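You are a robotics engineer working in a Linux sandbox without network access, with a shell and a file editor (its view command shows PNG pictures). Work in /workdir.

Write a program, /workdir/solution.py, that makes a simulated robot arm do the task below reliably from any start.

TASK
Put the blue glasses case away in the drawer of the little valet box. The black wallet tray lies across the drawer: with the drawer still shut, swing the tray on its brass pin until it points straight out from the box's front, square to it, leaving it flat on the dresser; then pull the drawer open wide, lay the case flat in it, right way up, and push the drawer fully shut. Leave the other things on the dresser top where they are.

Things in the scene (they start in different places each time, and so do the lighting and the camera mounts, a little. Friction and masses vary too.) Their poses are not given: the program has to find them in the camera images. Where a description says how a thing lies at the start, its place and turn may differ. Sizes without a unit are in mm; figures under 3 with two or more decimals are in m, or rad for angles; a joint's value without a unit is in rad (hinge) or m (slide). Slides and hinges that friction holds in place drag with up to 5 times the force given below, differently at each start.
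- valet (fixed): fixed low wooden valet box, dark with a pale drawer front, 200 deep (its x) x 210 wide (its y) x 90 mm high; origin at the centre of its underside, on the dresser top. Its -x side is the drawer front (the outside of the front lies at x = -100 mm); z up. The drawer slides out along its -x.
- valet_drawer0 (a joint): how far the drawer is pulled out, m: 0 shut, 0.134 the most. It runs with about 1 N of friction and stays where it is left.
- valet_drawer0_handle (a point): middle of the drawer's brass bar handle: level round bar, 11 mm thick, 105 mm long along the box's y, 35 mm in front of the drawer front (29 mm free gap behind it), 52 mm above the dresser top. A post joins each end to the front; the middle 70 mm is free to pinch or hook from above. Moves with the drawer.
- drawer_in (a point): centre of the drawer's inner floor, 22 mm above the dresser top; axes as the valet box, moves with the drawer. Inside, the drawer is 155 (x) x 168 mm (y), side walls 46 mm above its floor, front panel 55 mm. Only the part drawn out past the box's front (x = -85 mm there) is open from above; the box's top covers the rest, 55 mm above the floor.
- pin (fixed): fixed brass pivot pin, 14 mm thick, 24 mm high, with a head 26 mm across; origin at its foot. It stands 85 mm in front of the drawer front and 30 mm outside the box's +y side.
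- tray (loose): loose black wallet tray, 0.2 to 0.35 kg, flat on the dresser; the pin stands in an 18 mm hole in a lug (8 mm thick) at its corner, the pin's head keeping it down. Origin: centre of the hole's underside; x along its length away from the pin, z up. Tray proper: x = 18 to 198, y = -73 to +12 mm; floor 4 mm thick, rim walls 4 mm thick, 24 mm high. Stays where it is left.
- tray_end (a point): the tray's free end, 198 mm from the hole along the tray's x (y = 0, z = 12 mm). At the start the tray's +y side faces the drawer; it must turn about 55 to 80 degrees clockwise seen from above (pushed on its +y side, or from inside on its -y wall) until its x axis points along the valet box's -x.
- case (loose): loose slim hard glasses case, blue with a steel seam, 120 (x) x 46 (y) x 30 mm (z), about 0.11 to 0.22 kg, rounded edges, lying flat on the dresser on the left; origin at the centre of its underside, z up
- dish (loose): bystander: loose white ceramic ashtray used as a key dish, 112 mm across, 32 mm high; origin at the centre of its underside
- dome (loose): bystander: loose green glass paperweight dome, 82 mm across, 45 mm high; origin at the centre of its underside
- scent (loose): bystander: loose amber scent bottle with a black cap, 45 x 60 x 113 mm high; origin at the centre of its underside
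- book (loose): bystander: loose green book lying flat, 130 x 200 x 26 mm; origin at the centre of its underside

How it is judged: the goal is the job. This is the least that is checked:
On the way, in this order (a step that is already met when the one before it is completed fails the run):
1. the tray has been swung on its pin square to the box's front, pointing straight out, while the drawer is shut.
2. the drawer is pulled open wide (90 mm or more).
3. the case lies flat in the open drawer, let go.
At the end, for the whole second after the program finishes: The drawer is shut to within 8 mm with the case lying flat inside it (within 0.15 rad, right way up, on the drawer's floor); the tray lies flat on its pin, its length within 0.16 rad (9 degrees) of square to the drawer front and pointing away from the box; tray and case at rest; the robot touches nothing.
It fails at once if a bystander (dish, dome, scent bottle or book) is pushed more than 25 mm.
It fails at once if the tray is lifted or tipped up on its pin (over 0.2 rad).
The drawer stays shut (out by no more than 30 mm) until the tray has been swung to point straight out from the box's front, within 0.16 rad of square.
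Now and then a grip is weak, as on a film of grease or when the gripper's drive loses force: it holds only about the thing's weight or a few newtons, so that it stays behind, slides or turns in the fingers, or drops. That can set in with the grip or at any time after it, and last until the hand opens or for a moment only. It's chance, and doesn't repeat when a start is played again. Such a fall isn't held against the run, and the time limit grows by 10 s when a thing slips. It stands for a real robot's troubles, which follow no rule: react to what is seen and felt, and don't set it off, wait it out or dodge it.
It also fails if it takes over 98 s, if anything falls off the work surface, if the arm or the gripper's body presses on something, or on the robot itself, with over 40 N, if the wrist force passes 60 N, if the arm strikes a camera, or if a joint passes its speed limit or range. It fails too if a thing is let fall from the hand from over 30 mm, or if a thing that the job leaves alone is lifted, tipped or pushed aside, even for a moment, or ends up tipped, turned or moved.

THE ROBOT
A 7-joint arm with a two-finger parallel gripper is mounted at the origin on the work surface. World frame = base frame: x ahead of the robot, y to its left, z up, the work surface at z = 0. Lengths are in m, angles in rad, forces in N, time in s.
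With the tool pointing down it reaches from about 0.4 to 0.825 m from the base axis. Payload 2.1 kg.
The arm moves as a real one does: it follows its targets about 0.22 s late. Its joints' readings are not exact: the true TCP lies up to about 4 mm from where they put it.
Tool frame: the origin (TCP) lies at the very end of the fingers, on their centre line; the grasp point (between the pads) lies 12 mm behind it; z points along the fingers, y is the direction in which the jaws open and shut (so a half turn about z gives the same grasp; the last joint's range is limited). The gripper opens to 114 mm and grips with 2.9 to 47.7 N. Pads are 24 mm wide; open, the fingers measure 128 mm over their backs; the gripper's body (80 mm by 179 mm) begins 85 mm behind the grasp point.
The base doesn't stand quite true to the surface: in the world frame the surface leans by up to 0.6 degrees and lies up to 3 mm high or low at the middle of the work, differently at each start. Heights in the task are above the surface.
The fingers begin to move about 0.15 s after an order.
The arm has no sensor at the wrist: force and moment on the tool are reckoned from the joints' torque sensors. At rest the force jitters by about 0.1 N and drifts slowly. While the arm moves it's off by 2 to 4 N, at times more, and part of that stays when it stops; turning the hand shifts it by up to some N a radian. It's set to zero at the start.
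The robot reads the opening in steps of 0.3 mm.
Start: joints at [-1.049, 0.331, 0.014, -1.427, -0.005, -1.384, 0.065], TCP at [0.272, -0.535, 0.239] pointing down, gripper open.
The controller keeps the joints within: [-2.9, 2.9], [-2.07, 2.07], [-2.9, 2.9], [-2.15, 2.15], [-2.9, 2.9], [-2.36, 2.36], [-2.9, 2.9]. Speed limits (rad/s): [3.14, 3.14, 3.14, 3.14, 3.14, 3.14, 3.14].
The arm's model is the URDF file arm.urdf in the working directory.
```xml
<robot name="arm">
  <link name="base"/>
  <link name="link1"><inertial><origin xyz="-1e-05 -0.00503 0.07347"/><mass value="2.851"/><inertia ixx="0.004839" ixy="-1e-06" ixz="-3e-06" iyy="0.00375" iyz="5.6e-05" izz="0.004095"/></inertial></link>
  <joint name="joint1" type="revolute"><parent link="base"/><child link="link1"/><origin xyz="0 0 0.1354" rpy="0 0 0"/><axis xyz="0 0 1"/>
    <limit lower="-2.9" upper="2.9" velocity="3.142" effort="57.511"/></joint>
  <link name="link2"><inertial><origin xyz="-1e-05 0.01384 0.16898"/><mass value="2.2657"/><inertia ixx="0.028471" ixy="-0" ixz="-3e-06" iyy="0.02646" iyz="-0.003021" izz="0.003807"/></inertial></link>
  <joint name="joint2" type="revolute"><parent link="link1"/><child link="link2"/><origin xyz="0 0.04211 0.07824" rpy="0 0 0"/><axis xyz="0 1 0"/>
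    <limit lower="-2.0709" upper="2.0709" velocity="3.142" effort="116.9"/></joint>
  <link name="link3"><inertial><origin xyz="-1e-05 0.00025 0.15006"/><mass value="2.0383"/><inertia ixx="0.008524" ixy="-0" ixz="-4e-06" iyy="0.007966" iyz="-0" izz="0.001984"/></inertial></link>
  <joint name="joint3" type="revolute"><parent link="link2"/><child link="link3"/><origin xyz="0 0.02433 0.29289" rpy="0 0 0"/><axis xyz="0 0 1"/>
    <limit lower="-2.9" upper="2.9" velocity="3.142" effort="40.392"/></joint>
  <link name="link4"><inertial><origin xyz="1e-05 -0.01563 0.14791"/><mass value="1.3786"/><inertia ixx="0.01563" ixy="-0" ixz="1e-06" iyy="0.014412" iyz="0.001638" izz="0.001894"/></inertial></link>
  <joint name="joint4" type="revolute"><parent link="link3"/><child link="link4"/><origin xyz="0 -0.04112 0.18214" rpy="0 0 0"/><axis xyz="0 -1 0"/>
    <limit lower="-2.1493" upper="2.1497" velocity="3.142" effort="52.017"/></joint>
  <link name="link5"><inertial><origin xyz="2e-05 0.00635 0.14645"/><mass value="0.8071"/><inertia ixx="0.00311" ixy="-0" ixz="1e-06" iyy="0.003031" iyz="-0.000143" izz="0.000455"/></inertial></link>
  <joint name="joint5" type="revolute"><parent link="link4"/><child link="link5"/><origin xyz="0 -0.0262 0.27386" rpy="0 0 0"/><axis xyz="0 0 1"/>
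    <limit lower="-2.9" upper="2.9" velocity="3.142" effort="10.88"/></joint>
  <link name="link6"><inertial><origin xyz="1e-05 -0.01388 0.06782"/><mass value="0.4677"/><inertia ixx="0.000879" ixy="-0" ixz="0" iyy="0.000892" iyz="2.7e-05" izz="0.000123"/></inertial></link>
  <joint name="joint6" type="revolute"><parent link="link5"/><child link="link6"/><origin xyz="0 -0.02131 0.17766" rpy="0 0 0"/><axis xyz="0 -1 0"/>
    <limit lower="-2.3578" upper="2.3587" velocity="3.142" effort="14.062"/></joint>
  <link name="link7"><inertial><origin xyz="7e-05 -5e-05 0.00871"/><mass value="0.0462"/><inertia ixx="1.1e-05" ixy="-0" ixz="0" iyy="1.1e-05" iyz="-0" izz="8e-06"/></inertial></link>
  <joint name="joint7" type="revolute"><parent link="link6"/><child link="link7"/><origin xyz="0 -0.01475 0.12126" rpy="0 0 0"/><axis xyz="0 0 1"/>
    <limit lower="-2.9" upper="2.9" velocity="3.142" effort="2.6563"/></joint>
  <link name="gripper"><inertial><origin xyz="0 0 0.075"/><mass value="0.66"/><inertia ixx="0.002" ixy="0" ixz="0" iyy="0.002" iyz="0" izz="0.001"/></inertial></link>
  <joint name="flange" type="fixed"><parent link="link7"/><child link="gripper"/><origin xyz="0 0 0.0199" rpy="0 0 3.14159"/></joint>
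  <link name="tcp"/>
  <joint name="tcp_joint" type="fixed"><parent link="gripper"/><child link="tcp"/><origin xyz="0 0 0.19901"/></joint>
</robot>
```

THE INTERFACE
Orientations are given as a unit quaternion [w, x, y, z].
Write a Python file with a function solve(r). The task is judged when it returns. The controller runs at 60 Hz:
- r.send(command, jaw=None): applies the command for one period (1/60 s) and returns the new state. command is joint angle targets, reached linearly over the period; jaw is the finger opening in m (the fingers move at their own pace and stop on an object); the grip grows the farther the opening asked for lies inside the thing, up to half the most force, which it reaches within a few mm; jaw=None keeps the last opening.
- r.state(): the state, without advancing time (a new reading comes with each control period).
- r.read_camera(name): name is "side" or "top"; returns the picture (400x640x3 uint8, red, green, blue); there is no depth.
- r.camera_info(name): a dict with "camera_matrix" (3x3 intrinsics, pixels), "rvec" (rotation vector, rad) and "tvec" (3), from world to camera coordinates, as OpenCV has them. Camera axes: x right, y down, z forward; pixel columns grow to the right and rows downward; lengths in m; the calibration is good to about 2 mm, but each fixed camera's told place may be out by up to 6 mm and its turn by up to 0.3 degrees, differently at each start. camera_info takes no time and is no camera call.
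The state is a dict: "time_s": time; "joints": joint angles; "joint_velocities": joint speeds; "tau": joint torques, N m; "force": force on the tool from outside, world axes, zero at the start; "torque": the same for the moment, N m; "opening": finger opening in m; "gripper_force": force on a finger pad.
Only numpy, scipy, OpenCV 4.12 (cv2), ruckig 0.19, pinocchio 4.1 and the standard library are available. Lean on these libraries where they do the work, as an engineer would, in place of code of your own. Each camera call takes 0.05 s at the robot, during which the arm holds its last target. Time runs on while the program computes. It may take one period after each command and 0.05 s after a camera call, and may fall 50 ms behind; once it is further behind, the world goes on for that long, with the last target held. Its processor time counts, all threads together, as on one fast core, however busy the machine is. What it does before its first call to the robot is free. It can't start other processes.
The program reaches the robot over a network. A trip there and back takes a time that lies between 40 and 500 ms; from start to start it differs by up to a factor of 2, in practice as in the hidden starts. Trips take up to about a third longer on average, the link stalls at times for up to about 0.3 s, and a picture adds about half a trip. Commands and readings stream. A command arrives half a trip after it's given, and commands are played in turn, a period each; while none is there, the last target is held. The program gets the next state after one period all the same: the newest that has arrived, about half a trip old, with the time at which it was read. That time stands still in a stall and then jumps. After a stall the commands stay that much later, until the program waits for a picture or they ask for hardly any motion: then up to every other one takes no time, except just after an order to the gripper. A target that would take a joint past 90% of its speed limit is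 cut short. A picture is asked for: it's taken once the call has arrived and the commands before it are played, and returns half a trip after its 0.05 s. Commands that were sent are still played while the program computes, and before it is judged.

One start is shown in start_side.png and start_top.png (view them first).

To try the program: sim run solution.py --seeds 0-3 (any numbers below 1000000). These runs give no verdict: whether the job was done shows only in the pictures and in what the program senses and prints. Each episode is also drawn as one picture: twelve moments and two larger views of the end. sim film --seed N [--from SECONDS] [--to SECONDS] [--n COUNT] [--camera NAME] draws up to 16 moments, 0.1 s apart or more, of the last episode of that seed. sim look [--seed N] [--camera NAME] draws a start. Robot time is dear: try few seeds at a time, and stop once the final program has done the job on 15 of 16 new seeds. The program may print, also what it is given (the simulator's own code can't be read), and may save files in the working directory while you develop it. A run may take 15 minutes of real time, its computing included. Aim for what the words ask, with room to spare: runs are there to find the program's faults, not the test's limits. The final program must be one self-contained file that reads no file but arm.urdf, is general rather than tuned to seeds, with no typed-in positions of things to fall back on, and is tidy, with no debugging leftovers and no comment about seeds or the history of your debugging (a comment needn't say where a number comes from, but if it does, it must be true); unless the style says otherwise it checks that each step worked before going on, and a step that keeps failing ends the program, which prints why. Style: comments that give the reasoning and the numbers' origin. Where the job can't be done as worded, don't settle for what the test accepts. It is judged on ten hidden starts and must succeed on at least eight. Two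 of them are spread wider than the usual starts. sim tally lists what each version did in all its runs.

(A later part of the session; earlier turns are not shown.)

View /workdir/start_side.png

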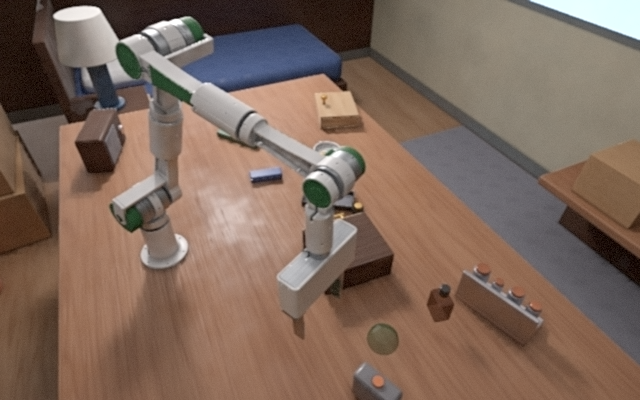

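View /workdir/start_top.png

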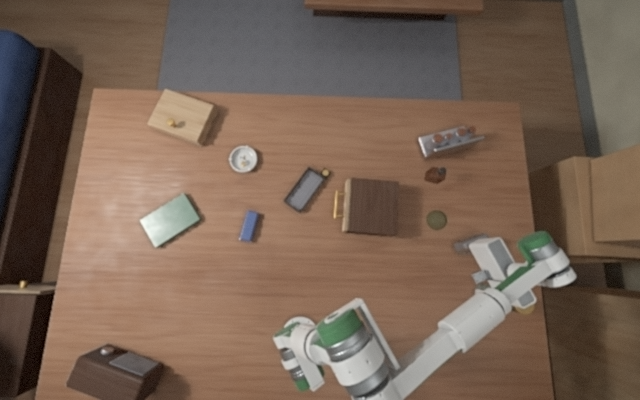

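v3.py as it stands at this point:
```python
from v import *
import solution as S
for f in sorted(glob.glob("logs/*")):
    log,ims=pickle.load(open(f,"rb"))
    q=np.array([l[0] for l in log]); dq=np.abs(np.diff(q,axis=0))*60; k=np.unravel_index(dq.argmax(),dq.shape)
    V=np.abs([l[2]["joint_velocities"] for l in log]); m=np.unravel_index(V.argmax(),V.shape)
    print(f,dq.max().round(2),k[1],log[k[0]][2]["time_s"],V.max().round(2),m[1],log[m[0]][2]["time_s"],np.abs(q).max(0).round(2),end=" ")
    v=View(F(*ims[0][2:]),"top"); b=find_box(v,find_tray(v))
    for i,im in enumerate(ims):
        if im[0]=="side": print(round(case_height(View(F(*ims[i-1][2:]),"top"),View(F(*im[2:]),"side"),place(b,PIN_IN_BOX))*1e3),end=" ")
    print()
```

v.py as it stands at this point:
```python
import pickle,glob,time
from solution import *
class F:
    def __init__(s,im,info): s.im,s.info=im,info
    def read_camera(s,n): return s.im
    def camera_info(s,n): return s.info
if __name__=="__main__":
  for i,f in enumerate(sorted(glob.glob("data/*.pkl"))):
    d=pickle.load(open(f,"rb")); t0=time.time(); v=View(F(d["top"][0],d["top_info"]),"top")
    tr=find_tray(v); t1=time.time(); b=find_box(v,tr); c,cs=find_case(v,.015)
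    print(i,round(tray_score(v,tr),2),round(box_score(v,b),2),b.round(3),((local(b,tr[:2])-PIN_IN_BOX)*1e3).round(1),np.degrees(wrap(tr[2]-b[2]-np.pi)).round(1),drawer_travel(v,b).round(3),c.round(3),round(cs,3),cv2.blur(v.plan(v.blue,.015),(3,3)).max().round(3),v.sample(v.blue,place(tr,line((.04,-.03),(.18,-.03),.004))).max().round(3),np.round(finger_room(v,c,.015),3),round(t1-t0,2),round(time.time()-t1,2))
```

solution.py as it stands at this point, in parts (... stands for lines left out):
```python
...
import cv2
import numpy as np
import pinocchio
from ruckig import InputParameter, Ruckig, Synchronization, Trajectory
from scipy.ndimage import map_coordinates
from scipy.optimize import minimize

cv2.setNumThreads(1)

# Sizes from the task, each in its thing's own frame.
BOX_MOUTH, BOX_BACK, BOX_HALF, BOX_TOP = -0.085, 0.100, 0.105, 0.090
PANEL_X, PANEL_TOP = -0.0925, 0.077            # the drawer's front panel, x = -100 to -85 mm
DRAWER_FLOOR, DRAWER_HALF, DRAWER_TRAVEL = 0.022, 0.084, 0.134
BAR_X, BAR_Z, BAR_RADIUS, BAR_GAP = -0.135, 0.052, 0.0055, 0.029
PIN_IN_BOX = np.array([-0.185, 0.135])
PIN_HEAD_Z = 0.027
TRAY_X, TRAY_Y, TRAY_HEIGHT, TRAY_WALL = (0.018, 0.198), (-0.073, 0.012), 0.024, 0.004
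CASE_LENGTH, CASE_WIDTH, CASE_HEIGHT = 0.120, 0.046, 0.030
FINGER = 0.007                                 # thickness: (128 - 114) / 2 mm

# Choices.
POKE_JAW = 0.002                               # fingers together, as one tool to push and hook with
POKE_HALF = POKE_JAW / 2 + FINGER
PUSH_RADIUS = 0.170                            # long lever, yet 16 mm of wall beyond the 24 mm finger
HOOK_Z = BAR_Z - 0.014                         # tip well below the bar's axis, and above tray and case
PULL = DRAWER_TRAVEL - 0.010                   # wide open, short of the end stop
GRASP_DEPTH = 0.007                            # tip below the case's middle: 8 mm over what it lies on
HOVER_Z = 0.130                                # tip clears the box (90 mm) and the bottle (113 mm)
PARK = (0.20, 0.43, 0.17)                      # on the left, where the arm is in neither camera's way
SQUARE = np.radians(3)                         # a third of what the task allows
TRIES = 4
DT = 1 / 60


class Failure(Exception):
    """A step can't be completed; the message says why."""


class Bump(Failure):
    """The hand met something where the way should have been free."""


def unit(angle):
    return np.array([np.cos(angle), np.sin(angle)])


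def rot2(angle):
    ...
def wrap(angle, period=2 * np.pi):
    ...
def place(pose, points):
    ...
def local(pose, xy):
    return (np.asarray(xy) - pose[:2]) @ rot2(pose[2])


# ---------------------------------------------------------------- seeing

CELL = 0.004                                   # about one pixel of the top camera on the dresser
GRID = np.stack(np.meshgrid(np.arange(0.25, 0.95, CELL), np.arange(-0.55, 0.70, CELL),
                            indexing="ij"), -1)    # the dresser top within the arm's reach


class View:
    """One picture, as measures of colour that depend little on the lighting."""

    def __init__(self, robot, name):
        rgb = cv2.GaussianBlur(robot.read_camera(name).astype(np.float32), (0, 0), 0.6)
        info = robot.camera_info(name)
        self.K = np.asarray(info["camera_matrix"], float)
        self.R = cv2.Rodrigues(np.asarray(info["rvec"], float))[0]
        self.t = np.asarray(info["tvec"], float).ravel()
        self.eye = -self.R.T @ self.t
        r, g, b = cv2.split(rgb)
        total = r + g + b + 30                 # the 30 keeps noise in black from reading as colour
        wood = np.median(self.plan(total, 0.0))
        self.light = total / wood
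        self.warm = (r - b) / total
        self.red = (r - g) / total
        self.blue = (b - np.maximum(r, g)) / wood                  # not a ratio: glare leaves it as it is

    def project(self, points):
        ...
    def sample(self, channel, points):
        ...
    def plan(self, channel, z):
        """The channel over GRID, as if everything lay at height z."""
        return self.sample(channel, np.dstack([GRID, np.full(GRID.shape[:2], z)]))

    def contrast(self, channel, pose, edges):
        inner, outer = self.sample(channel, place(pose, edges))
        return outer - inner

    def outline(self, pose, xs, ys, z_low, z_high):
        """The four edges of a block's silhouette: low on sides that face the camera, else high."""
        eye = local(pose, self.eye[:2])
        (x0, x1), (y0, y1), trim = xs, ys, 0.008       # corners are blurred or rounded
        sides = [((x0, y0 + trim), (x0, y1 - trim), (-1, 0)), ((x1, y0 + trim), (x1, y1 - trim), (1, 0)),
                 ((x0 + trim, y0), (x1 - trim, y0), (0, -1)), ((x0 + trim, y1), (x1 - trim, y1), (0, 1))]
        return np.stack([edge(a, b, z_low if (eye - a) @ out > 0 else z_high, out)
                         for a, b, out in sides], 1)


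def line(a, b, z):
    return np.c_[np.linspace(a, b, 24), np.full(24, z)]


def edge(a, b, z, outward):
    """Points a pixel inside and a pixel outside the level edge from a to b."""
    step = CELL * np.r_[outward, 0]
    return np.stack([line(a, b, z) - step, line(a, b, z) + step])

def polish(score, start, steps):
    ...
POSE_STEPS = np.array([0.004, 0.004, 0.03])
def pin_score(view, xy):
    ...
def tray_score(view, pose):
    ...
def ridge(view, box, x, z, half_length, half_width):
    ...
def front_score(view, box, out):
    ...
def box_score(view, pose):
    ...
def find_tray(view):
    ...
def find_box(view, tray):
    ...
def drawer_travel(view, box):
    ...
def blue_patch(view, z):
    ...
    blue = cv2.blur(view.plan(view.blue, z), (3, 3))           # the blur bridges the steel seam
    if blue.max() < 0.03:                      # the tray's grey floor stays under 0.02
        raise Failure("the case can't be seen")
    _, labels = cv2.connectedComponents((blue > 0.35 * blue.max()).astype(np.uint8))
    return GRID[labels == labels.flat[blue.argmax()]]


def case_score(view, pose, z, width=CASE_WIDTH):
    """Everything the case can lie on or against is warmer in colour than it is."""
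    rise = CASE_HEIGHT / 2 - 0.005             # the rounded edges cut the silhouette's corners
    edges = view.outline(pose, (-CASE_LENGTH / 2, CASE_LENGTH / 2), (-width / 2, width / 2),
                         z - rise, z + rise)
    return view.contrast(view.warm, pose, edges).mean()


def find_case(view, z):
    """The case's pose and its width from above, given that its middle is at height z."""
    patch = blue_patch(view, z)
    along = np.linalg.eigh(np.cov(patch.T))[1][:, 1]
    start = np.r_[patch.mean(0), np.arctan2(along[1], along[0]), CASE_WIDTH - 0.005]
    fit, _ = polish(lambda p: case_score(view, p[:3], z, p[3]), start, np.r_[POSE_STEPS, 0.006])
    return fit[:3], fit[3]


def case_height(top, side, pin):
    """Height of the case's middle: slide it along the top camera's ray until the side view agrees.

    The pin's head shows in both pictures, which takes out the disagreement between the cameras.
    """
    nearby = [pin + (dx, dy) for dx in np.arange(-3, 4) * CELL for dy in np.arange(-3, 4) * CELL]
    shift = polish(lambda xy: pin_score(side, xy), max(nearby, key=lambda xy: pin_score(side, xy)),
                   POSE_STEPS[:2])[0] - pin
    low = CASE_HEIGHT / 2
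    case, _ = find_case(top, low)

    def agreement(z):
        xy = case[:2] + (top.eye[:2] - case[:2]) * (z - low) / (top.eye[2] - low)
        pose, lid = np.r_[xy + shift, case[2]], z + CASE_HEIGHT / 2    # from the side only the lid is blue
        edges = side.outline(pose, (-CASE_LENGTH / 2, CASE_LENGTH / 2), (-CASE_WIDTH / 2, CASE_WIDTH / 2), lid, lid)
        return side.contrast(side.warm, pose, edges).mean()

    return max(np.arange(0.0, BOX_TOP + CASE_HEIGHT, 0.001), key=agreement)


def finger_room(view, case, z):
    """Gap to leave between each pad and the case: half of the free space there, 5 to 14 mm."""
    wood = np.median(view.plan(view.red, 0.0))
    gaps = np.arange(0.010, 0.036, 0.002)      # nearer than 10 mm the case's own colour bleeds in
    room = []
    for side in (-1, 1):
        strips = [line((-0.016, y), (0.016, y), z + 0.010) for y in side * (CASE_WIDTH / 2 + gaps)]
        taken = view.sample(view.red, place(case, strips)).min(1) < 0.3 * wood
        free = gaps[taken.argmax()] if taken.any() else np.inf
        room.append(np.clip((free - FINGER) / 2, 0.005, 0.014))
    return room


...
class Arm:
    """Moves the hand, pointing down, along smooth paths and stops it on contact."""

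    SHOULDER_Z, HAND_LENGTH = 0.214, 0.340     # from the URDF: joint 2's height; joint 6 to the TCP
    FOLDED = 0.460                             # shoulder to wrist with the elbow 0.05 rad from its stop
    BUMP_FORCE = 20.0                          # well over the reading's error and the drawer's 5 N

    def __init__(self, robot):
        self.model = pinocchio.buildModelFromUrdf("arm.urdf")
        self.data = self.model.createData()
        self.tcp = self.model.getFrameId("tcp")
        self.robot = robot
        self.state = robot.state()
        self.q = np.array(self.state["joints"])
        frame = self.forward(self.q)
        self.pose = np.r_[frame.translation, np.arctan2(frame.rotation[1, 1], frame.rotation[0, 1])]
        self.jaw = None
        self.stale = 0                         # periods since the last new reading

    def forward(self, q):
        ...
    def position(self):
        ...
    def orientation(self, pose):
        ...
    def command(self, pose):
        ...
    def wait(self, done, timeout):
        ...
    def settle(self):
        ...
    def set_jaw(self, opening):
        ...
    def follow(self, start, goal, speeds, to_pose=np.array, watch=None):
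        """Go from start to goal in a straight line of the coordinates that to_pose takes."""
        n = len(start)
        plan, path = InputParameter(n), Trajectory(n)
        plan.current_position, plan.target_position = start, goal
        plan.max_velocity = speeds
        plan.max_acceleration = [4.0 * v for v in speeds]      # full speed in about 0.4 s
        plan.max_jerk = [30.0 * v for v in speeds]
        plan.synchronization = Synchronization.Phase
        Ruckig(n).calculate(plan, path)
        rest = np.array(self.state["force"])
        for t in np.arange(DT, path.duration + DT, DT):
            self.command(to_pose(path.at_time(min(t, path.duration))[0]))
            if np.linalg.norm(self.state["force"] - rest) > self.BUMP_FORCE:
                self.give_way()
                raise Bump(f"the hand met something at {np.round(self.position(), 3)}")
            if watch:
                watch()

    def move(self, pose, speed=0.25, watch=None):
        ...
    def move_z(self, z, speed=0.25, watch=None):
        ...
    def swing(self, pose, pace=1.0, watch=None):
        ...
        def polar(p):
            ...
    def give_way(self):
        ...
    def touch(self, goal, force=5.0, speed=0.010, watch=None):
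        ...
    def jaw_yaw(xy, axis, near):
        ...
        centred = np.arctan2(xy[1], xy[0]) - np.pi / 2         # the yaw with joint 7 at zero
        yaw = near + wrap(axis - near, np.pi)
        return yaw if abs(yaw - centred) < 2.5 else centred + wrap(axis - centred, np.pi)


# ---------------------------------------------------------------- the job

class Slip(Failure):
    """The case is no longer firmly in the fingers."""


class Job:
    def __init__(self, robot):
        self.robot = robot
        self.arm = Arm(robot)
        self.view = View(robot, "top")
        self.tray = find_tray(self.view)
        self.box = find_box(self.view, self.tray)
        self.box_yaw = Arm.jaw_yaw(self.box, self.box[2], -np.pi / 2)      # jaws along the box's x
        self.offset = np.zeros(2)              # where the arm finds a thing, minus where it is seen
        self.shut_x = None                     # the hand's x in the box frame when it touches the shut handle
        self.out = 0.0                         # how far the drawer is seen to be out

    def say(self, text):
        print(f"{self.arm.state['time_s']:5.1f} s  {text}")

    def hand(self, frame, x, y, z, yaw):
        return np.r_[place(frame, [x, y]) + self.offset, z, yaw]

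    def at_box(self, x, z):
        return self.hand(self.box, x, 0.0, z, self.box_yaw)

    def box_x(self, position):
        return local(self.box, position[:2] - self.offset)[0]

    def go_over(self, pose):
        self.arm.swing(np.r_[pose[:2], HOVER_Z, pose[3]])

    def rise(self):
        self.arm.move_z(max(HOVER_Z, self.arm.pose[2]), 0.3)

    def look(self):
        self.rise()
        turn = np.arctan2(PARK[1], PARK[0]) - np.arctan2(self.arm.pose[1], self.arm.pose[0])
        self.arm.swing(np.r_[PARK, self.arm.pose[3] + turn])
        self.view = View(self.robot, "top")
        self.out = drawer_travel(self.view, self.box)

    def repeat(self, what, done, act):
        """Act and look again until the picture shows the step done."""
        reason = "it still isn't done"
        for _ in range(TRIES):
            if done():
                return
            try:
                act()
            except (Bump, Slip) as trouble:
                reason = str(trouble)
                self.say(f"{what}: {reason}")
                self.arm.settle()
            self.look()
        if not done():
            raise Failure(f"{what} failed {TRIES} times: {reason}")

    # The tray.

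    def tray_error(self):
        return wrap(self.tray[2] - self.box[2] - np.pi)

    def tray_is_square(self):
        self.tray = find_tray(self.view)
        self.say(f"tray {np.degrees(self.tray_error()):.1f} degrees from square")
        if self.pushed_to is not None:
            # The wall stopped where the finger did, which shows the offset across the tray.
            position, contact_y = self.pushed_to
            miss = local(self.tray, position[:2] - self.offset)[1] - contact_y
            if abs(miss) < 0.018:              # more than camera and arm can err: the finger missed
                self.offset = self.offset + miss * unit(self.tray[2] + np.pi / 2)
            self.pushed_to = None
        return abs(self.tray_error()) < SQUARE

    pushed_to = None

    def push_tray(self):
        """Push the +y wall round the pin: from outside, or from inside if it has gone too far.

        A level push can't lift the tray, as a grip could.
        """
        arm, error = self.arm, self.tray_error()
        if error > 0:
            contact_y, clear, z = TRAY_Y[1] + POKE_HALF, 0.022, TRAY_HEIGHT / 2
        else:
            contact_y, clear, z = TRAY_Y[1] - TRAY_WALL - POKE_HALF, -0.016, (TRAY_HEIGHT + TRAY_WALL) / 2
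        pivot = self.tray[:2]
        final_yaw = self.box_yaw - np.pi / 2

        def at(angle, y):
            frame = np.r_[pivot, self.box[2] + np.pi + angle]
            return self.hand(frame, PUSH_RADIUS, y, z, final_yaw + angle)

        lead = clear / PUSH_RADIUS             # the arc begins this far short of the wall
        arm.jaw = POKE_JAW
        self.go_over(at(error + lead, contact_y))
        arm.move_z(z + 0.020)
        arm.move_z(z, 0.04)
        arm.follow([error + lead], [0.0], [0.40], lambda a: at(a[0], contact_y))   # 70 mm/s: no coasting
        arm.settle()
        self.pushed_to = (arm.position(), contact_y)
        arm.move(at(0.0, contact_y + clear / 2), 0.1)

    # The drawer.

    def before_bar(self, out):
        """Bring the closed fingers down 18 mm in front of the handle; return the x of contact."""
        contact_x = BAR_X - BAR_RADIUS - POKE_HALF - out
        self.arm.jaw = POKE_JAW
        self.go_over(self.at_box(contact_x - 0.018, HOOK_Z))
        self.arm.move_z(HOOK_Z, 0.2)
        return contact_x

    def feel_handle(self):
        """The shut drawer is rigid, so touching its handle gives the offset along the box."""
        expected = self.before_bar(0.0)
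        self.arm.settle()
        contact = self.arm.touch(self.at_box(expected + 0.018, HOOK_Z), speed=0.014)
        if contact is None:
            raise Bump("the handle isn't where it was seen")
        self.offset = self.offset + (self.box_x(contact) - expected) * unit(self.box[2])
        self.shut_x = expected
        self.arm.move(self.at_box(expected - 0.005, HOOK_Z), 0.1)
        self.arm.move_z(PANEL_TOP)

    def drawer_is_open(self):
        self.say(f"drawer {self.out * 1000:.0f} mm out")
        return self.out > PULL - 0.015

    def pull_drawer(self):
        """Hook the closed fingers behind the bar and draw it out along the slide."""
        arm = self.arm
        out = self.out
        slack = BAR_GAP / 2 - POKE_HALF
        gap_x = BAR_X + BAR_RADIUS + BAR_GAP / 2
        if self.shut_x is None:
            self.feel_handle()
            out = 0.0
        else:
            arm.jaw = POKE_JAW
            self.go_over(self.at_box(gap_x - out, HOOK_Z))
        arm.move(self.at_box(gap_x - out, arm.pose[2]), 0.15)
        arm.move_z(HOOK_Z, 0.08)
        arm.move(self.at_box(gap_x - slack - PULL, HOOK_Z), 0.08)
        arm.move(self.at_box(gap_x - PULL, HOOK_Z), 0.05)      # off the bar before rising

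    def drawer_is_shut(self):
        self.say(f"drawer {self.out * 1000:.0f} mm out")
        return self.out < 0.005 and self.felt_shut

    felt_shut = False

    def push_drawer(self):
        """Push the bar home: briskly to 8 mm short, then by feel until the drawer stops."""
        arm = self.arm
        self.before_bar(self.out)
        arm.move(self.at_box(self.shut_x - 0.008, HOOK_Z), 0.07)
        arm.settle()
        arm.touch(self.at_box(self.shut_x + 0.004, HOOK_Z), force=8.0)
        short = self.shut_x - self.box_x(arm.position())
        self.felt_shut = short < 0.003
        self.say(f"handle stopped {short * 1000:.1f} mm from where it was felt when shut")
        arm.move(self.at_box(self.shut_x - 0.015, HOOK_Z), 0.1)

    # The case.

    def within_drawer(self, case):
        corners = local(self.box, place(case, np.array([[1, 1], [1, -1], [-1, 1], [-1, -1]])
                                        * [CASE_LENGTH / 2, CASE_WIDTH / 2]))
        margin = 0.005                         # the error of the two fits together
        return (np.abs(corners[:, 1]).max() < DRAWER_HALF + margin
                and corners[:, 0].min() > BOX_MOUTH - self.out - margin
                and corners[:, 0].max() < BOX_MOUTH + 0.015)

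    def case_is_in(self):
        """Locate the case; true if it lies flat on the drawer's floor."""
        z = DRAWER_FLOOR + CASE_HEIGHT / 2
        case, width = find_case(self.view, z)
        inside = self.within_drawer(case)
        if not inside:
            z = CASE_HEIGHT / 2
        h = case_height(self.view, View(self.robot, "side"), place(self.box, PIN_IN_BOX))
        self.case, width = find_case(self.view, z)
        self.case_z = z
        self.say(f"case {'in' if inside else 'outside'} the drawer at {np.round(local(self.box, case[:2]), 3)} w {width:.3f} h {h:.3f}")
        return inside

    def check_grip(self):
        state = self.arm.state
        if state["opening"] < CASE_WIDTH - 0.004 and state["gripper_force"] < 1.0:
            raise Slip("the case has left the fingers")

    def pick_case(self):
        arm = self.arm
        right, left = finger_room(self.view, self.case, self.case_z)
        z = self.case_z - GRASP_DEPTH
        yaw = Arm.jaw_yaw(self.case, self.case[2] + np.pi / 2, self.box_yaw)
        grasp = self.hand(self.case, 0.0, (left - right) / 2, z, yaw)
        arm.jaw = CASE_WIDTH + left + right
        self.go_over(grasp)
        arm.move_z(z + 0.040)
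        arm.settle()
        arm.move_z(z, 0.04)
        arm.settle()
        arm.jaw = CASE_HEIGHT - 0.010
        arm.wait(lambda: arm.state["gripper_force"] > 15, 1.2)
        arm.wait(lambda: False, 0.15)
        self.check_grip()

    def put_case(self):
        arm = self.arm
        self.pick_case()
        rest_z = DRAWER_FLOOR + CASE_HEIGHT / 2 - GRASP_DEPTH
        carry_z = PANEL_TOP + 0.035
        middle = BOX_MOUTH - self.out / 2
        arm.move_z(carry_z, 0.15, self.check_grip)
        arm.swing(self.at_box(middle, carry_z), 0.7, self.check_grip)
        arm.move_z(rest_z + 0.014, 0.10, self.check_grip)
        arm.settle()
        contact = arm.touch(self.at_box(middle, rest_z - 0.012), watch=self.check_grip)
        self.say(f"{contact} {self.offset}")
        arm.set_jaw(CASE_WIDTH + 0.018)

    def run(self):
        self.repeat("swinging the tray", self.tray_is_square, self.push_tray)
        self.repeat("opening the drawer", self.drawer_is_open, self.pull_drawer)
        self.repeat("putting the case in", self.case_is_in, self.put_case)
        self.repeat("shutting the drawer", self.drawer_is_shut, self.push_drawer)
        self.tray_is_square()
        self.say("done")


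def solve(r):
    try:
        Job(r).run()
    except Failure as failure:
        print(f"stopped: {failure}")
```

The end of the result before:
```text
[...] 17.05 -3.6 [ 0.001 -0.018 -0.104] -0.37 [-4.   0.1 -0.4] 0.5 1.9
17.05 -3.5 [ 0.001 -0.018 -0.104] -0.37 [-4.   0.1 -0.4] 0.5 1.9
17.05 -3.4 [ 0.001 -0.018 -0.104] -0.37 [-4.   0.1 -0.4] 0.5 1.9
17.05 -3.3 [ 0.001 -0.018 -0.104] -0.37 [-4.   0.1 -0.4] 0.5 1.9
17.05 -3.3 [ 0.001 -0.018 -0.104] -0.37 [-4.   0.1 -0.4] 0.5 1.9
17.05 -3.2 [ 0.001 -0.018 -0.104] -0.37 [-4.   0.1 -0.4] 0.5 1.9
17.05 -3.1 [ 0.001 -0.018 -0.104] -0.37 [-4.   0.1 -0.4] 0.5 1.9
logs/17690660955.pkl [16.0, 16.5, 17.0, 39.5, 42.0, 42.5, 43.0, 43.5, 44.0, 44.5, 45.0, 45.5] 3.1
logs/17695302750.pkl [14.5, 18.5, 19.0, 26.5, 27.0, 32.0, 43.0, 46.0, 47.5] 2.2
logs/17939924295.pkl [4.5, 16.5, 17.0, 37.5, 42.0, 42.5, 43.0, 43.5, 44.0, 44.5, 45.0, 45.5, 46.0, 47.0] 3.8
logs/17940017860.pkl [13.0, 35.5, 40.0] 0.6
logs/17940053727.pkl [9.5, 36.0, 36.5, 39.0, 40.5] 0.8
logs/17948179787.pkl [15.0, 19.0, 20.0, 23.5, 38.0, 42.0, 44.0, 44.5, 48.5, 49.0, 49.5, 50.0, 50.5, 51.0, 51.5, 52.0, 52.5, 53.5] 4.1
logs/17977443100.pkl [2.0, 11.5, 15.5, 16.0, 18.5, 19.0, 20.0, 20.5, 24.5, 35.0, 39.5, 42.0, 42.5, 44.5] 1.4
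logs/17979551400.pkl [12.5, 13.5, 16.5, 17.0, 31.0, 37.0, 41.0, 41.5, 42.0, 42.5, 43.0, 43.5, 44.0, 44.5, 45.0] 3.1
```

```bash
cd /workdir; cat solution.py > exp.py; cat >> exp.py <<'E'

def solve(r):
    j=Job(r); a=j.arm; rec=[]
    cmd=a.command
    def c(p): cmd(p); rec.append(a.state)
    a.command=c
    j.feel_handle(); print("probe",np.abs([s["joint_velocities"][6] for s in rec[-110:]]).max().round(2))
    def report(n,k):
        V=np.array([s["joint_velocities"] for s in rec[k:]]); Fo=np.array([s["force"] for s in rec[k:]])
        print(n,"v5,6,7",np.abs(V).max(0)[4:].round(2),"F",np.linalg.norm(Fo-Fo[0],axis=1).max().round(1),"g",round(max(s["gripper_force"] for s in rec[k:]),1))
    for deg,jaw in ((0,.002),(12,.002),(25,.002),(90,.002),(75,.002)):
        t=np.radians(deg); h=(jaw/2+FINGER)*np.cos(t)+.012*np.sin(t); x=BAR_X-BAR_RADIUS-h
        P=lambda x,z=HOOK_Z: j.at_box(x,z)+[0,0,0,t]
        a.move(P(x-.010,a.pose[2])); a.move(P(x-.010)); a.move(P(x-.004),.05); a.settle(); k=len(rec)
        a.move(P(x+.005),.01); a.wait(lambda:False,.7); report(deg,k); a.move(P(x-.010),.05)
    a.move_z(.085); a.move(j.at_box(BAR_X,.085)); a.set_jaw(.03); a.move_z(HOOK_Z,.08); a.settle(); k=len(rec); a.jaw=.008; a.wait(lambda:False,.8); report("pinch",k); k=len(rec)
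    a.move(j.at_box(BAR_X+.005,HOOK_Z),.01); a.wait(lambda:False,.7); report("pinch push",k); a.move(j.at_box(BAR_X,HOOK_Z),.05)
E
sim run exp.py --seeds 3,6 2>&1 | grep -v drawn
```

```text
seed 3: ran (35.64 s, 0.38 s of it while the program computed)
  peaks (forces smoothed over 0.04 s; joint_speed as a share of its limit): {'wrist_N': 9.05, 'joint_speed': 0.7}
  printed:
    probe 2.21
    0 v5,6,7 [0.03 0.02 0.06] F 7.4 g 3.3
    12 v5,6,7 [0.02 0.03 0.21] F 6.5 g 2.9
    25 v5,6,7 [0.01 0.02 0.15] F 6.3 g 2.1
    90 v5,6,7 [0.03 0.02 0.04] F 7.1 g 3.0
    75 v5,6,7 [0.01 0.02 0.21] F 6.8 g 2.8
    pinch v5,6,7 [0.06 0.02 0.19] F 2.0 g 23.9
    pinch push v5,6,7 [0.01 0.02 0.01] F 7.4 g 23.9
seed 6: ran (35.77 s, 0.41 s of it while the program computed)
  peaks (forces smoothed over 0.04 s; joint_speed as a share of its limit): {'wrist_N': 8.99, 'joint_speed': 0.71}
  printed:
    probe 1.9
    0 v5,6,7 [0.58 0.15 1.86] F 12.3 g 7.5
    12 v5,6,7 [0.02 0.01 0.2 ] F 6.1 g 2.9
    25 v5,6,7 [0.02 0.01 0.16] F 5.8 g 2.7
    90 v5,6,7 [0.03 0.01 0.05] F 7.9 g 3.1
    75 v5,6,7 [0.02 0.01 0.07] F 6.7 g 3.0
    pinch v5,6,7 [0.02 0.03 0.39] F 1.1 g 23.9
    pinch push v5,6,7 [0.03 0.01 0.02] F 9.0 g 23.8
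2 run
```

```bash
cd /workdir; python3 - <<'E'
s=open("solution.py").read()
def rep(a,b):
    global s
    assert s.count(a)==1,(s.count(a),a); s=s.replace(a,b)
def between(a,b,new):
    global s
    i=s.index(a); j=s.index(b,i); s=s[:i]+new+s[j:]
rep("FINGER = 0.007                                 # thickness: (128 - 114) / 2 mm","FINGER, FINGER_WIDTH = 0.007, 0.024            # thickness: (128 - 114) / 2 mm")
between("POKE_JAW =","PUSH_RADIUS",'''POKE_JAW = 0.002                               # fingers together, as one tool to push and hook with
POKE_SKEW = np.radians(12)                     # touch with one corner: a flat finger rocks and shakes the wrist
POKE_HALF = (POKE_JAW / 2 + FINGER) * np.cos(POKE_SKEW) + FINGER_WIDTH / 2 * np.sin(POKE_SKEW)
''')
between("    def outline(","def line(",'''    def outline(self, pose, xs, ys, z_low, z_high):
        """The edges of a block's silhouette: low on the sides that face the camera, else high.

        With z_low None, the sides that face the camera are left out.
        """
        eye = local(pose, self.eye[:2])
        (x0, x1), (y0, y1), trim = xs, ys, 0.008       # corners are blurred or rounded
        sides = [((x0, y0 + trim), (x0, y1 - trim), (-1, 0)), ((x1, y0 + trim), (x1, y1 - trim), (1, 0)),
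                 ((x0 + trim, y0), (x1 - trim, y0), (0, -1)), ((x0 + trim, y1), (x1 - trim, y1), (0, 1))]
        heights = [z_low if (eye - a) @ out > 0 else z_high for a, _, out in sides]
        return np.stack([edge(a, b, z, out) for (a, b, out), z in zip(sides, heights) if z is not None], 1)


''')
between("def case_score","def find_case",'''def case_score(view, pose, z, width=CASE_WIDTH, far_edges_only=False):
    """Everything the case can lie on or against is warmer in colour than it is."""
    rise = CASE_HEIGHT / 2 - 0.005             # the rounded edges cut the silhouette's corners
    edges = view.outline(pose, (-CASE_LENGTH / 2, CASE_LENGTH / 2), (-width / 2, width / 2),
                         None if far_edges_only else z - rise, z + rise)
    return view.contrast(view.warm, pose, edges).mean()


''')
between("        pose, lid =","    return max(np.arange(0.0",'''        return case_score(side, np.r_[xy + shift, case[2]], z, far_edges_only=True)

''')
rep('''between the cameras.
''','''between the cameras.
    Only the far edges count: the near ones are dark, or hidden by the box.
''')
open("solution.py","w").write(s)
E
python3 v3.py | awk '{print $1,$(NF-1),$NF}'
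```

```text
logs/17690660955.pkl 1.38 1.63]
logs/17695302750.pkl 1.38 2.13]
logs/17939924295.pkl 16 49
logs/17940017860.pkl 26 49
logs/17940053727.pkl 20 46
logs/17948179787.pkl 37 48
logs/17977443100.pkl 35 49
logs/17979551400.pkl 18 48
```

```bash
cd /workdir; python3 - <<'E'
s=open("solution.py").read()
def rep(a,b):
    global s
    assert s.count(a)==1,(s.count(a),a); s=s.replace(a,b)
def between(a,b,new):
    global s
    i=s.index(a); j=s.index(b,i); s=s[:i]+new+s[j:]
between("    def outline(","def line(",'''    def outline(self, pose, xs, ys, z_low, z_high):
        """The four edges of a block's silhouette: low on sides that face the camera, else high."""
        eye = local(pose, self.eye[:2])
        (x0, x1), (y0, y1), trim = xs, ys, 0.008       # corners are blurred or rounded
        sides = [((x0, y0 + trim), (x0, y1 - trim), (-1, 0)), ((x1, y0 + trim), (x1, y1 - trim), (1, 0)),
                 ((x0 + trim, y0), (x1 - trim, y0), (0, -1)), ((x0 + trim, y1), (x1 - trim, y1), (0, 1))]
        return np.stack([edge(a, b, z_low if (eye - a) @ out > 0 else z_high, out)
                         for a, b, out in sides], 1)


''')
between("def case_score","def finger_room",'''def find_case(view, z):
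    """The case's pose and its width from above, given that its middle is at height z."""
    rise = CASE_HEIGHT / 2 - 0.005             # the rounded edges cut the silhouette's corners

    def score(p):
        edges = view.outline(p[:3], (-CASE_LENGTH / 2, CASE_LENGTH / 2), (-p[3] / 2, p[3] / 2),
                             z - rise, z + rise)
        return view.contrast(view.warm, p[:3], edges).mean()

    patch = blue_patch(view, z)
    along = np.linalg.eigh(np.cov(patch.T))[1][:, 1]
    start = np.r_[patch.mean(0), np.arctan2(along[1], along[0]), (CASE_WIDTH + CASE_HEIGHT) / 2]
    fit, _ = polish(score, start, np.r_[POSE_STEPS, 0.006])
    return fit[:3], fit[3]


''')
rep("def __init__(self, robot, name):","def __init__(self, robot):")
rep("robot.read_camera(name)",'robot.read_camera("top")'); rep("robot.camera_info(name)",'robot.camera_info("top")')
rep('View(robot, "top")','View(robot)'); rep('self.view = View(self.robot, "top")','self.view = View(self.robot)')
rep('"""One picture, as','"""One picture from the top camera, as')
rep("# on the left, where the arm is in neither camera's way","# on the left, where the arm hides nothing from above")
between("class Slip","def solve",'''class Job:
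    def __init__(self, robot):
        self.robot = robot
        self.arm = Arm(robot)
        self.view = View(robot)
        self.tray = find_tray(self.view)
        self.box = find_box(self.view, self.tray)
        self.box_yaw = Arm.jaw_yaw(self.box, self.box[2], -np.pi / 2)      # jaws along the box's x
        self.offset = np.zeros(2)              # where the arm finds a thing, minus where it is seen
        self.out = 0.0                         # how far the drawer is seen to be out
        self.push_end = None                   # where the last push on the tray ended
        self.handle_felt = False
        self.case_handled = False              # once handled, the case may lie anyhow
        self.floor_felt = False                # the case was felt to lie on the drawer's floor
        self.shut_felt = False

    def run(self):
        self.repeat("swinging the tray", self.tray_is_square, self.push_tray)
        self.repeat("opening the drawer", self.drawer_is_open, self.pull_drawer)
        self.repeat("putting the case in", self.case_is_in, self.put_case)
        self.repeat("shutting the drawer", self.drawer_is_shut, self.push_drawer)
        self.repeat("leaving the tray square", lambda: self.tray_is_square(1.5 * SQUARE), self.push_tray)
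        self.say("done")

    def repeat(self, what, done, act):
        """Act and look again until the step is found done."""
        for _ in range(TRIES):
            if done():
                return
            reason = "the check after it wasn't met"
            try:
                act()
            except Mishap as mishap:
                reason = str(mishap)
                self.say(f"{what}: {reason}")
                self.arm.settle()
            self.look()
        if not done():
            raise Failure(f"{what} failed {TRIES} times; the last time, {reason}")

    def say(self, text):
        print(f"{self.arm.state['time_s']:5.1f} s  {text}")

    def look(self):
        arm = self.arm
        arm.move_z(max(HOVER_Z, arm.pose[2]), 0.3)
        turn = np.arctan2(PARK[1], PARK[0]) - np.arctan2(arm.pose[1], arm.pose[0])
        arm.swing(np.r_[PARK, arm.pose[3] + turn])
        self.view = View(self.robot)
        self.out = drawer_travel(self.view, self.box)

    def hand(self, frame, x, y, z, yaw):
        """The hand pose that puts the tip at a point of a thing seen by the camera."""
        return np.r_[place(frame, [x, y]) + self.offset, z, yaw]

    def go_over(self, pose, jaw):
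        self.arm.jaw = jaw
        self.arm.swing(np.r_[pose[:2], max(HOVER_Z, pose[2]), pose[3]])

    # The tray.

    def tray_error(self):
        return wrap(self.tray[2] - self.box[2] - np.pi)

    def tray_is_square(self, tolerance=SQUARE):
        self.tray = find_tray(self.view)
        self.say(f"tray {np.degrees(self.tray_error()):.1f} degrees from square")
        if self.push_end is not None:
            # The wall stopped where the finger did, which shows the offset across the tray.
            position, contact_y = self.push_end
            miss = local(self.tray, position[:2] - self.offset)[1] - contact_y
            if abs(miss) < 0.018:              # beyond what camera and arm can err, the finger missed
                self.offset = self.offset + miss * unit(self.tray[2] + np.pi / 2)
            self.push_end = None
        return abs(self.tray_error()) < tolerance

    def push_tray(self):
        """Push the +y wall round the pin: from outside, or from inside if it has gone too far.

        A level push can't lift the tray, as a grip could.
        """
        arm, error = self.arm, self.tray_error()
        if error > 0:
            contact_y, clear = TRAY_Y[1] + POKE_HALF, 0.020
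            z = TRAY_HEIGHT / 2
        else:
            contact_y, clear = TRAY_Y[1] - TRAY_WALL - POKE_HALF, -0.016
            z = (TRAY_HEIGHT + TRAY_WALL) / 2

        def at(angle, y):
            frame = np.r_[self.tray[:2], self.box[2] + np.pi + angle]
            return self.hand(frame, PUSH_RADIUS, y, z, self.box_yaw - np.pi / 2 + POKE_SKEW + angle)

        first = error + clear / PUSH_RADIUS    # the arc begins clear of the wall
        self.go_over(at(first, contact_y), POKE_JAW)
        arm.move_z(z + 0.020)
        arm.move_z(z, 0.04)
        arm.follow([first], [0.0], [0.40], lambda a: at(a[0], contact_y))  # 70 mm/s: it doesn't coast
        arm.settle()
        self.push_end = (arm.position(), contact_y)
        arm.move(at(0.0, contact_y + clear / 2), 0.1)

    # The drawer. Places are values of x in the box's frame.

    def at_handle(self, x, z=HOOK_Z):
        return self.hand(self.box, x, 0.0, z, self.box_yaw + POKE_SKEW)

    def box_x(self, position):
        return local(self.box, position[:2] - self.offset)[0]

    def come_before_bar(self, out):
        """Bring the closed fingers down in front of the handle, clear of it by more than any error."""
        self.go_over(self.at_handle(BEFORE_BAR - out - 0.018), POKE_JAW)
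        self.arm.move_z(HOOK_Z, 0.2)

    def feel_handle(self):
        """The shut drawer can't give way, so touching its handle shows the offset along the box."""
        arm = self.arm
        self.come_before_bar(0.0)
        arm.settle()
        contact = arm.touch(self.at_handle(BEFORE_BAR + 0.018), speed=0.014)
        if contact is None:
            raise Mishap("the handle isn't where it was seen")
        self.offset = self.offset + (self.box_x(contact) - BEFORE_BAR) * unit(self.box[2])
        self.handle_felt = True
        arm.move(self.at_handle(BEFORE_BAR - 0.005), 0.1)
        arm.move_z(PANEL_TOP + 0.008)

    def drawer_is_open(self):
        self.say(f"drawer {self.out * 1000:.0f} mm out")
        return self.out > PULL - 0.015

    def pull_drawer(self):
        """Hook the closed fingers behind the bar and draw it out along the slide.

        The 29 mm gap leaves 8 mm to spare. Only 3 mm of it go to the bar's side, since the
        bar, unlike the panel, would just slide away if it were brushed.
        """
        arm, spare = self.arm, 0.003
        if self.handle_felt:
            self.go_over(self.at_handle(BEHIND_BAR + spare - self.out), POKE_JAW)
        else:
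            self.feel_handle()
            arm.move(self.at_handle(BEHIND_BAR + spare, arm.pose[2]), 0.15)
        arm.move_z(HOOK_Z, 0.06)
        arm.move(self.at_handle(BEHIND_BAR - PULL), 0.08)
        arm.move(self.at_handle(BEHIND_BAR + spare - PULL), 0.05)          # off the bar before rising

    def drawer_is_shut(self):
        self.say(f"drawer {self.out * 1000:.0f} mm out")
        return self.shut_felt and self.out < 0.006             # the picture is good to about 3 mm

    def push_drawer(self):
        """Push the bar home: briskly to 8 mm short, then by feel until the drawer stops."""
        arm = self.arm
        self.come_before_bar(self.out)
        arm.move(self.at_handle(BEFORE_BAR - 0.008), 0.07)
        arm.settle()
        arm.touch(self.at_handle(BEFORE_BAR + 0.004), force=8.0)           # over the slide's 5 N
        short = BEFORE_BAR - self.box_x(arm.position())
        self.shut_felt = short < 0.003
        self.say(f"handle {short * 1000:.1f} mm short of where it was felt when shut")
        arm.move(self.at_handle(BEFORE_BAR - 0.015), 0.1)

    # The case.

    def case_within_walls(self):
        case, _ = find_case(self.view, DRAWER_FLOOR + CASE_HEIGHT / 2)
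        corners = np.array([[1, 1], [1, -1], [-1, 1], [-1, -1]]) * [CASE_LENGTH / 2, CASE_WIDTH / 2]
        x, y = local(self.box, place(case, corners)).T
        margin = 0.006                         # for the errors of the two fits
        return (np.abs(y).max() < DRAWER_HALF + margin
                and x.min() > BOX_MOUTH - self.out - margin and x.mean() < BOX_MOUTH)

    def case_is_in(self):
        inside = self.case_within_walls()
        self.say(f"case {'in' if inside else 'outside'} the drawer")
        return inside and self.floor_felt

    def feel_case(self):
        """Height of the top of a case that has fallen.

        One camera gives only the ray that the case lies on, so the closed fingers follow it down.
        """
        def on_ray(z):
            case, _ = find_case(self.view, z - CASE_HEIGHT / 2)
            return self.hand(case, 0.0, 0.0, z, Arm.jaw_yaw(case, case[2] + np.pi / 2, self.box_yaw))

        low = on_ray(CASE_HEIGHT - 0.012)
        x, y = local(self.box, low[:2])
        reach = CASE_LENGTH / 2
        by_box = x > BAR_X - self.out - reach and abs(y) < BOX_HALF + reach
        high = on_ray((BOX_TOP if by_box else CASE_HEIGHT) + CASE_HEIGHT + 0.008)
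        low[3] = high[3]
        self.go_over(high, POKE_JAW)
        self.arm.move(high)
        self.arm.settle()
        contact = self.arm.touch(low, speed=0.013)
        if contact is None:
            raise Mishap("the case isn't where it was seen")
        self.arm.move_z(contact[2] + 0.025)
        self.say(f"top of the case felt at {contact[2] * 1000:.0f} mm")
        return contact[2]

    def check_grip(self):
        state = self.arm.state
        if state["opening"] < CASE_WIDTH - 0.004 and state["gripper_force"] < 1.0:
            raise Mishap("the case has slipped from the fingers")

    def grip_case(self, top):
        """Take the case across its middle, where its weight can't turn it."""
        arm, middle = self.arm, top - CASE_HEIGHT / 2
        case, width = find_case(self.view, middle)
        self.say(f"width {width:.3f} {np.round(local(self.box, case[:2]), 3)}")
        right, left = finger_room(self.view, case, middle)
        z = middle - GRASP_DEPTH
        yaw = Arm.jaw_yaw(case, case[2] + np.pi / 2, self.box_yaw)
        grasp = self.hand(case, 0.0, (left - right) / 2, z, yaw)
        opening = CASE_WIDTH + left + right
        if self.case_handled and top > CASE_HEIGHT + 0.008:
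            # It rests on something, which the fingers may meet on their way down.
            arm.move(np.r_[grasp[:2], max(top, PANEL_TOP) + 0.015, yaw])
            arm.set_jaw(opening)
            arm.touch(grasp, speed=0.013)
        else:
            self.go_over(grasp, opening)
            arm.wait(lambda: abs(arm.state["opening"] - opening) < 0.003, 1.0)
            arm.move_z(z + 0.040)
            arm.settle()
            arm.move_z(z, 0.04)
        arm.settle()
        self.case_handled = True
        arm.jaw = CASE_HEIGHT - 0.010          # far enough inside for the full force
        arm.wait(lambda: arm.state["gripper_force"] > 15, 1.2)
        arm.wait(lambda: False, 0.15)
        self.check_grip()

    def put_case(self):
        arm = self.arm
        self.floor_felt = False
        top = self.feel_case() if self.case_handled else CASE_HEIGHT
        if self.case_within_walls() and abs(top - DRAWER_FLOOR - CASE_HEIGHT) < 0.008:
            self.floor_felt = True
            return
        self.grip_case(top)
        rest_z = DRAWER_FLOOR + CASE_HEIGHT / 2 - GRASP_DEPTH
        rest = self.hand(self.box, BOX_MOUTH - self.out / 2, 0.0, rest_z, self.box_yaw)
        carry_z = PANEL_TOP + 0.035
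        arm.move_z(carry_z, 0.15, self.check_grip)
        arm.swing(np.r_[rest[:2], carry_z, rest[3]], 0.7, self.check_grip)
        arm.move_z(rest_z + 0.014, 0.10, self.check_grip)
        arm.settle()
        contact = arm.touch(rest - [0, 0, 0.012, 0], watch=self.check_grip)
        self.floor_felt = contact is not None and abs(contact[2] - rest_z) < 0.010
        arm.set_jaw(CASE_WIDTH + 0.018)


''')
rep('''class Bump(Failure):
    """The hand met something where the way should have been free."""
''','''class Mishap(Failure):
    """One try at a step went wrong; it is worth looking again and retrying."""
''')
rep("raise Bump(","raise Mishap(")
rep("BAR_X, BAR_Z, BAR_RADIUS, BAR_GAP = -0.135, 0.052, 0.0055, 0.029","BAR_X, BAR_Z, BAR_RADIUS = -0.135, 0.052, 0.0055")
rep("HOOK_Z =",'''BEFORE_BAR = BAR_X - BAR_RADIUS - POKE_HALF    # the hand's x when it touches the shut drawer's bar...
BEHIND_BAR = BAR_X + BAR_RADIUS + POKE_HALF    # ...from the front, and from behind
HOOK_Z =''')
open("solution.py","w").write(s)
E
sed -i 's/,"top")/)/g' v.py show.py; python3 v.py | cut -c55-130
cat > wrapdrop.py <<'E'

_send=_R.send
def _s(s,q,jaw=None):
    import os
    if not hasattr(s,"n"): s.n=0
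    if s.n or (s.log and s.log[-1][2]["gripper_force"]>15 and s.log[-1][2]["opening"]>.04): s.n+=1
    if DROP*60<s.n<DROP*60+12: jaw=0.052
    return _send(s,q,jaw)
_R.send=_s
E
for p in "8 0.5" "9 1.9" "10 2.3" "11 2.6"; do set -- $p; (cat solution.py wrap.py; echo "DROP=$2"; cat wrapdrop.py) > drop$1.py; sim run drop$1.py --seeds $1; done
```

```text
001 [0.401 0.195 2.074] 0.047 0.105 0.005 [0.014 0.014] 0.26 0.16
1 [ 0.472  0.297 -3.059] 0.045 0.121 0.007 [0.014 0.014] 0.24 0.14
[0.47  0.39  0.964] 0.045 0.096 0.015 [0.014 0.014] 0.22 0.15
[ 0.435  0.274 -3.068] 0.047 0.12 0.002 [0.014 0.014] 0.24 0.16
[0.456 0.249 2.754] 0.043 0.109 0.009 [0.014 0.014] 0.24 0.16
0 [0.428 0.366 1.717] 0.047 0.122 0.011 [0.014 0.014] 0.25 0.15
3 [0.539 0.34  1.342] 0.046 0.088 0.005 [0.014 0.014] 0.24 0.16
[0.443 0.363 0.849] 0.049 0.114 0.015 [0.014 0.014] 0.25 0.15
[0.472 0.234 1.203] 0.046 0.103 0.014 [0.014 0.014] 0.26 0.16
0 [0.522 0.335 2.288] 0.045 0.094 -0.0 [0.014 0.014] 0.26 0.16
 [ 0.389  0.31  -2.706] 0.044 0.104 0.002 [0.014 0.014] 0.26 0.15
01 [ 0.582  0.376 -2.967] 0.044 0.102 0.01 [0.014 0.014] 0.26 0.16
.0 [0.408 0.165 2.66 ] 0.045 0.097 0.007 [0.014 0.014] 0.25 0.15
01 [ 0.499  0.169 -3.058] 0.044 0.094 0.019 [0.014 0.014] 0.24 0.15
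.0 [0.502 0.235 2.594] 0.044 0.11 0.006 [0.014 0.014] 0.25 0.15
.001 [0.591 0.408 2.826] 0.042 0.065 -0.005 [0.014 0.014] 0.24 0.16
 [0.613 0.245 2.812] 0.047 0.101 0.019 [0.014 0.014] 0.24 0.15
 [0.45  0.401 1.661] 0.043 0.087 0.008 [0.014 0.014] 0.26 0.15
seed 8: ran (62.36 s, 1.57 s of it while the program computed)
  peaks (forces smoothed over 0.04 s; joint_speed as a share of its limit): {'wrist_N': 14.72, 'joint_speed': 0.46}
  printed:
      0.0 s  tray 63.2 degrees from square
     10.4 s  tray -1.7 degrees from square
     10.4 s  drawer 0 mm out
     23.3 s  drawer 122 mm out
     23.3 s  case outside the drawer
     23.3 s  width 0.046 [-0.509  0.022]
     29.1 s  putting the case in: the case has slipped from the fingers
     31.0 s  case outside the drawer
     37.3 s  top of the case felt at 30 mm
     37.3 s  width 0.047 [-0.503  0.027]
     50.4 s  case in the drawer
     50.4 s  drawer 122 mm out
     57.3 s  handle -0.4 mm short of where it was felt when shut
     60.4 s  drawer 0 mm out
     60.4 s  tray -1.8 degrees from square
     60.4 s  done
    logs/18253825393.pkl
seed 8 drawn, picture: /workdir/pics/film_30_8.png
1 run
seed 9: ran (73.19 s, 1.73 s of it while the program computed)
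  peaks (forces smoothed over 0.04 s; joint_speed as a share of its limit): {'wrist_N': 13.81, 'joint_speed': 0.54}
  printed:
      0.0 s  tray 58.5 degrees from square
     10.1 s  tray -4.6 degrees from square
     17.5 s  tray 1.8 degrees from square
     17.5 s  drawer 0 mm out
     30.7 s  drawer 122 mm out
     30.7 s  case outside the drawer
     30.7 s  width 0.045 [-0.678  0.023]
     38.2 s  putting the case in: the case has slipped from the fingers
     41.0 s  case outside the drawer
     47.6 s  top of the case felt at 29 mm
     47.6 s  width 0.044 [-0.469  0.081]
     60.5 s  case in the drawer
     60.5 s  drawer 121 mm out
     68.1 s  handle -0.2 mm short of where it was felt when shut
     71.2 s  drawer 0 mm out
     71.2 s  tray 1.9 degrees from square
     71.2 s  done
    logs/18316453069.pkl
seed 9 drawn, picture: /workdir/pics/film_31_9.png
1 run
seed 10: ran (57.75 s, 1.53 s of it while the program computed)
  peaks (forces smoothed over 0.04 s; joint_speed as a share of its limit): {'wrist_N': 19.88, 'joint_speed': 0.48}
  printed:
      0.0 s  tray 64.6 degrees from square
     10.7 s  tray -2.0 degrees from square
     10.7 s  drawer 1 mm out
     23.5 s  drawer 122 mm out
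     23.5 s  case outside the drawer
     23.5 s  width 0.044 [-0.594  0.042]
     31.2 s  putting the case in: the case has slipped from the fingers
     34.0 s  case in the drawer
     43.8 s  top of the case felt at 54 mm
     46.1 s  case in the drawer
     46.1 s  drawer 122 mm out
     52.9 s  handle 0.0 mm short of where it was felt when shut
     55.8 s  drawer 1 mm out
     55.8 s  tray -1.9 degrees from square
     55.8 s  done
    logs/18362739729.pkl
seed 10 drawn, picture: /workdir/pics/film_32_10.png
1 run
seed 11: ran (71.78 s, 1.47 s of it while the program computed)
  peaks (forces smoothed over 0.04 s; joint_speed as a share of its limit): {'wrist_N': 18.16, 'joint_speed': 0.4}
  printed:
      0.0 s  tray 69.0 degrees from square
     10.8 s  tray 1.7 degrees from square
     10.8 s  drawer 0 mm out
     24.3 s  drawer 123 mm out
     24.3 s  case outside the drawer
     24.3 s  width 0.044 [-0.661 -0.154]
     31.9 s  putting the case in: the case has slipped from the fingers
     34.7 s  case outside the drawer
     46.6 s  top of the case felt at 27 mm
     46.6 s  width 0.048 [-0.301  0.022]
     59.8 s  case in the drawer
     59.8 s  drawer 114 mm out
     66.7 s  handle -0.2 mm short of where it was felt when shut
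     69.9 s  drawer 0 mm out
     69.9 s  tray 1.6 degrees from square
     69.9 s  done
    logs/18424200942.pkl
seed 11 drawn, picture: /workdir/pics/film_33_11.png
1 run
```

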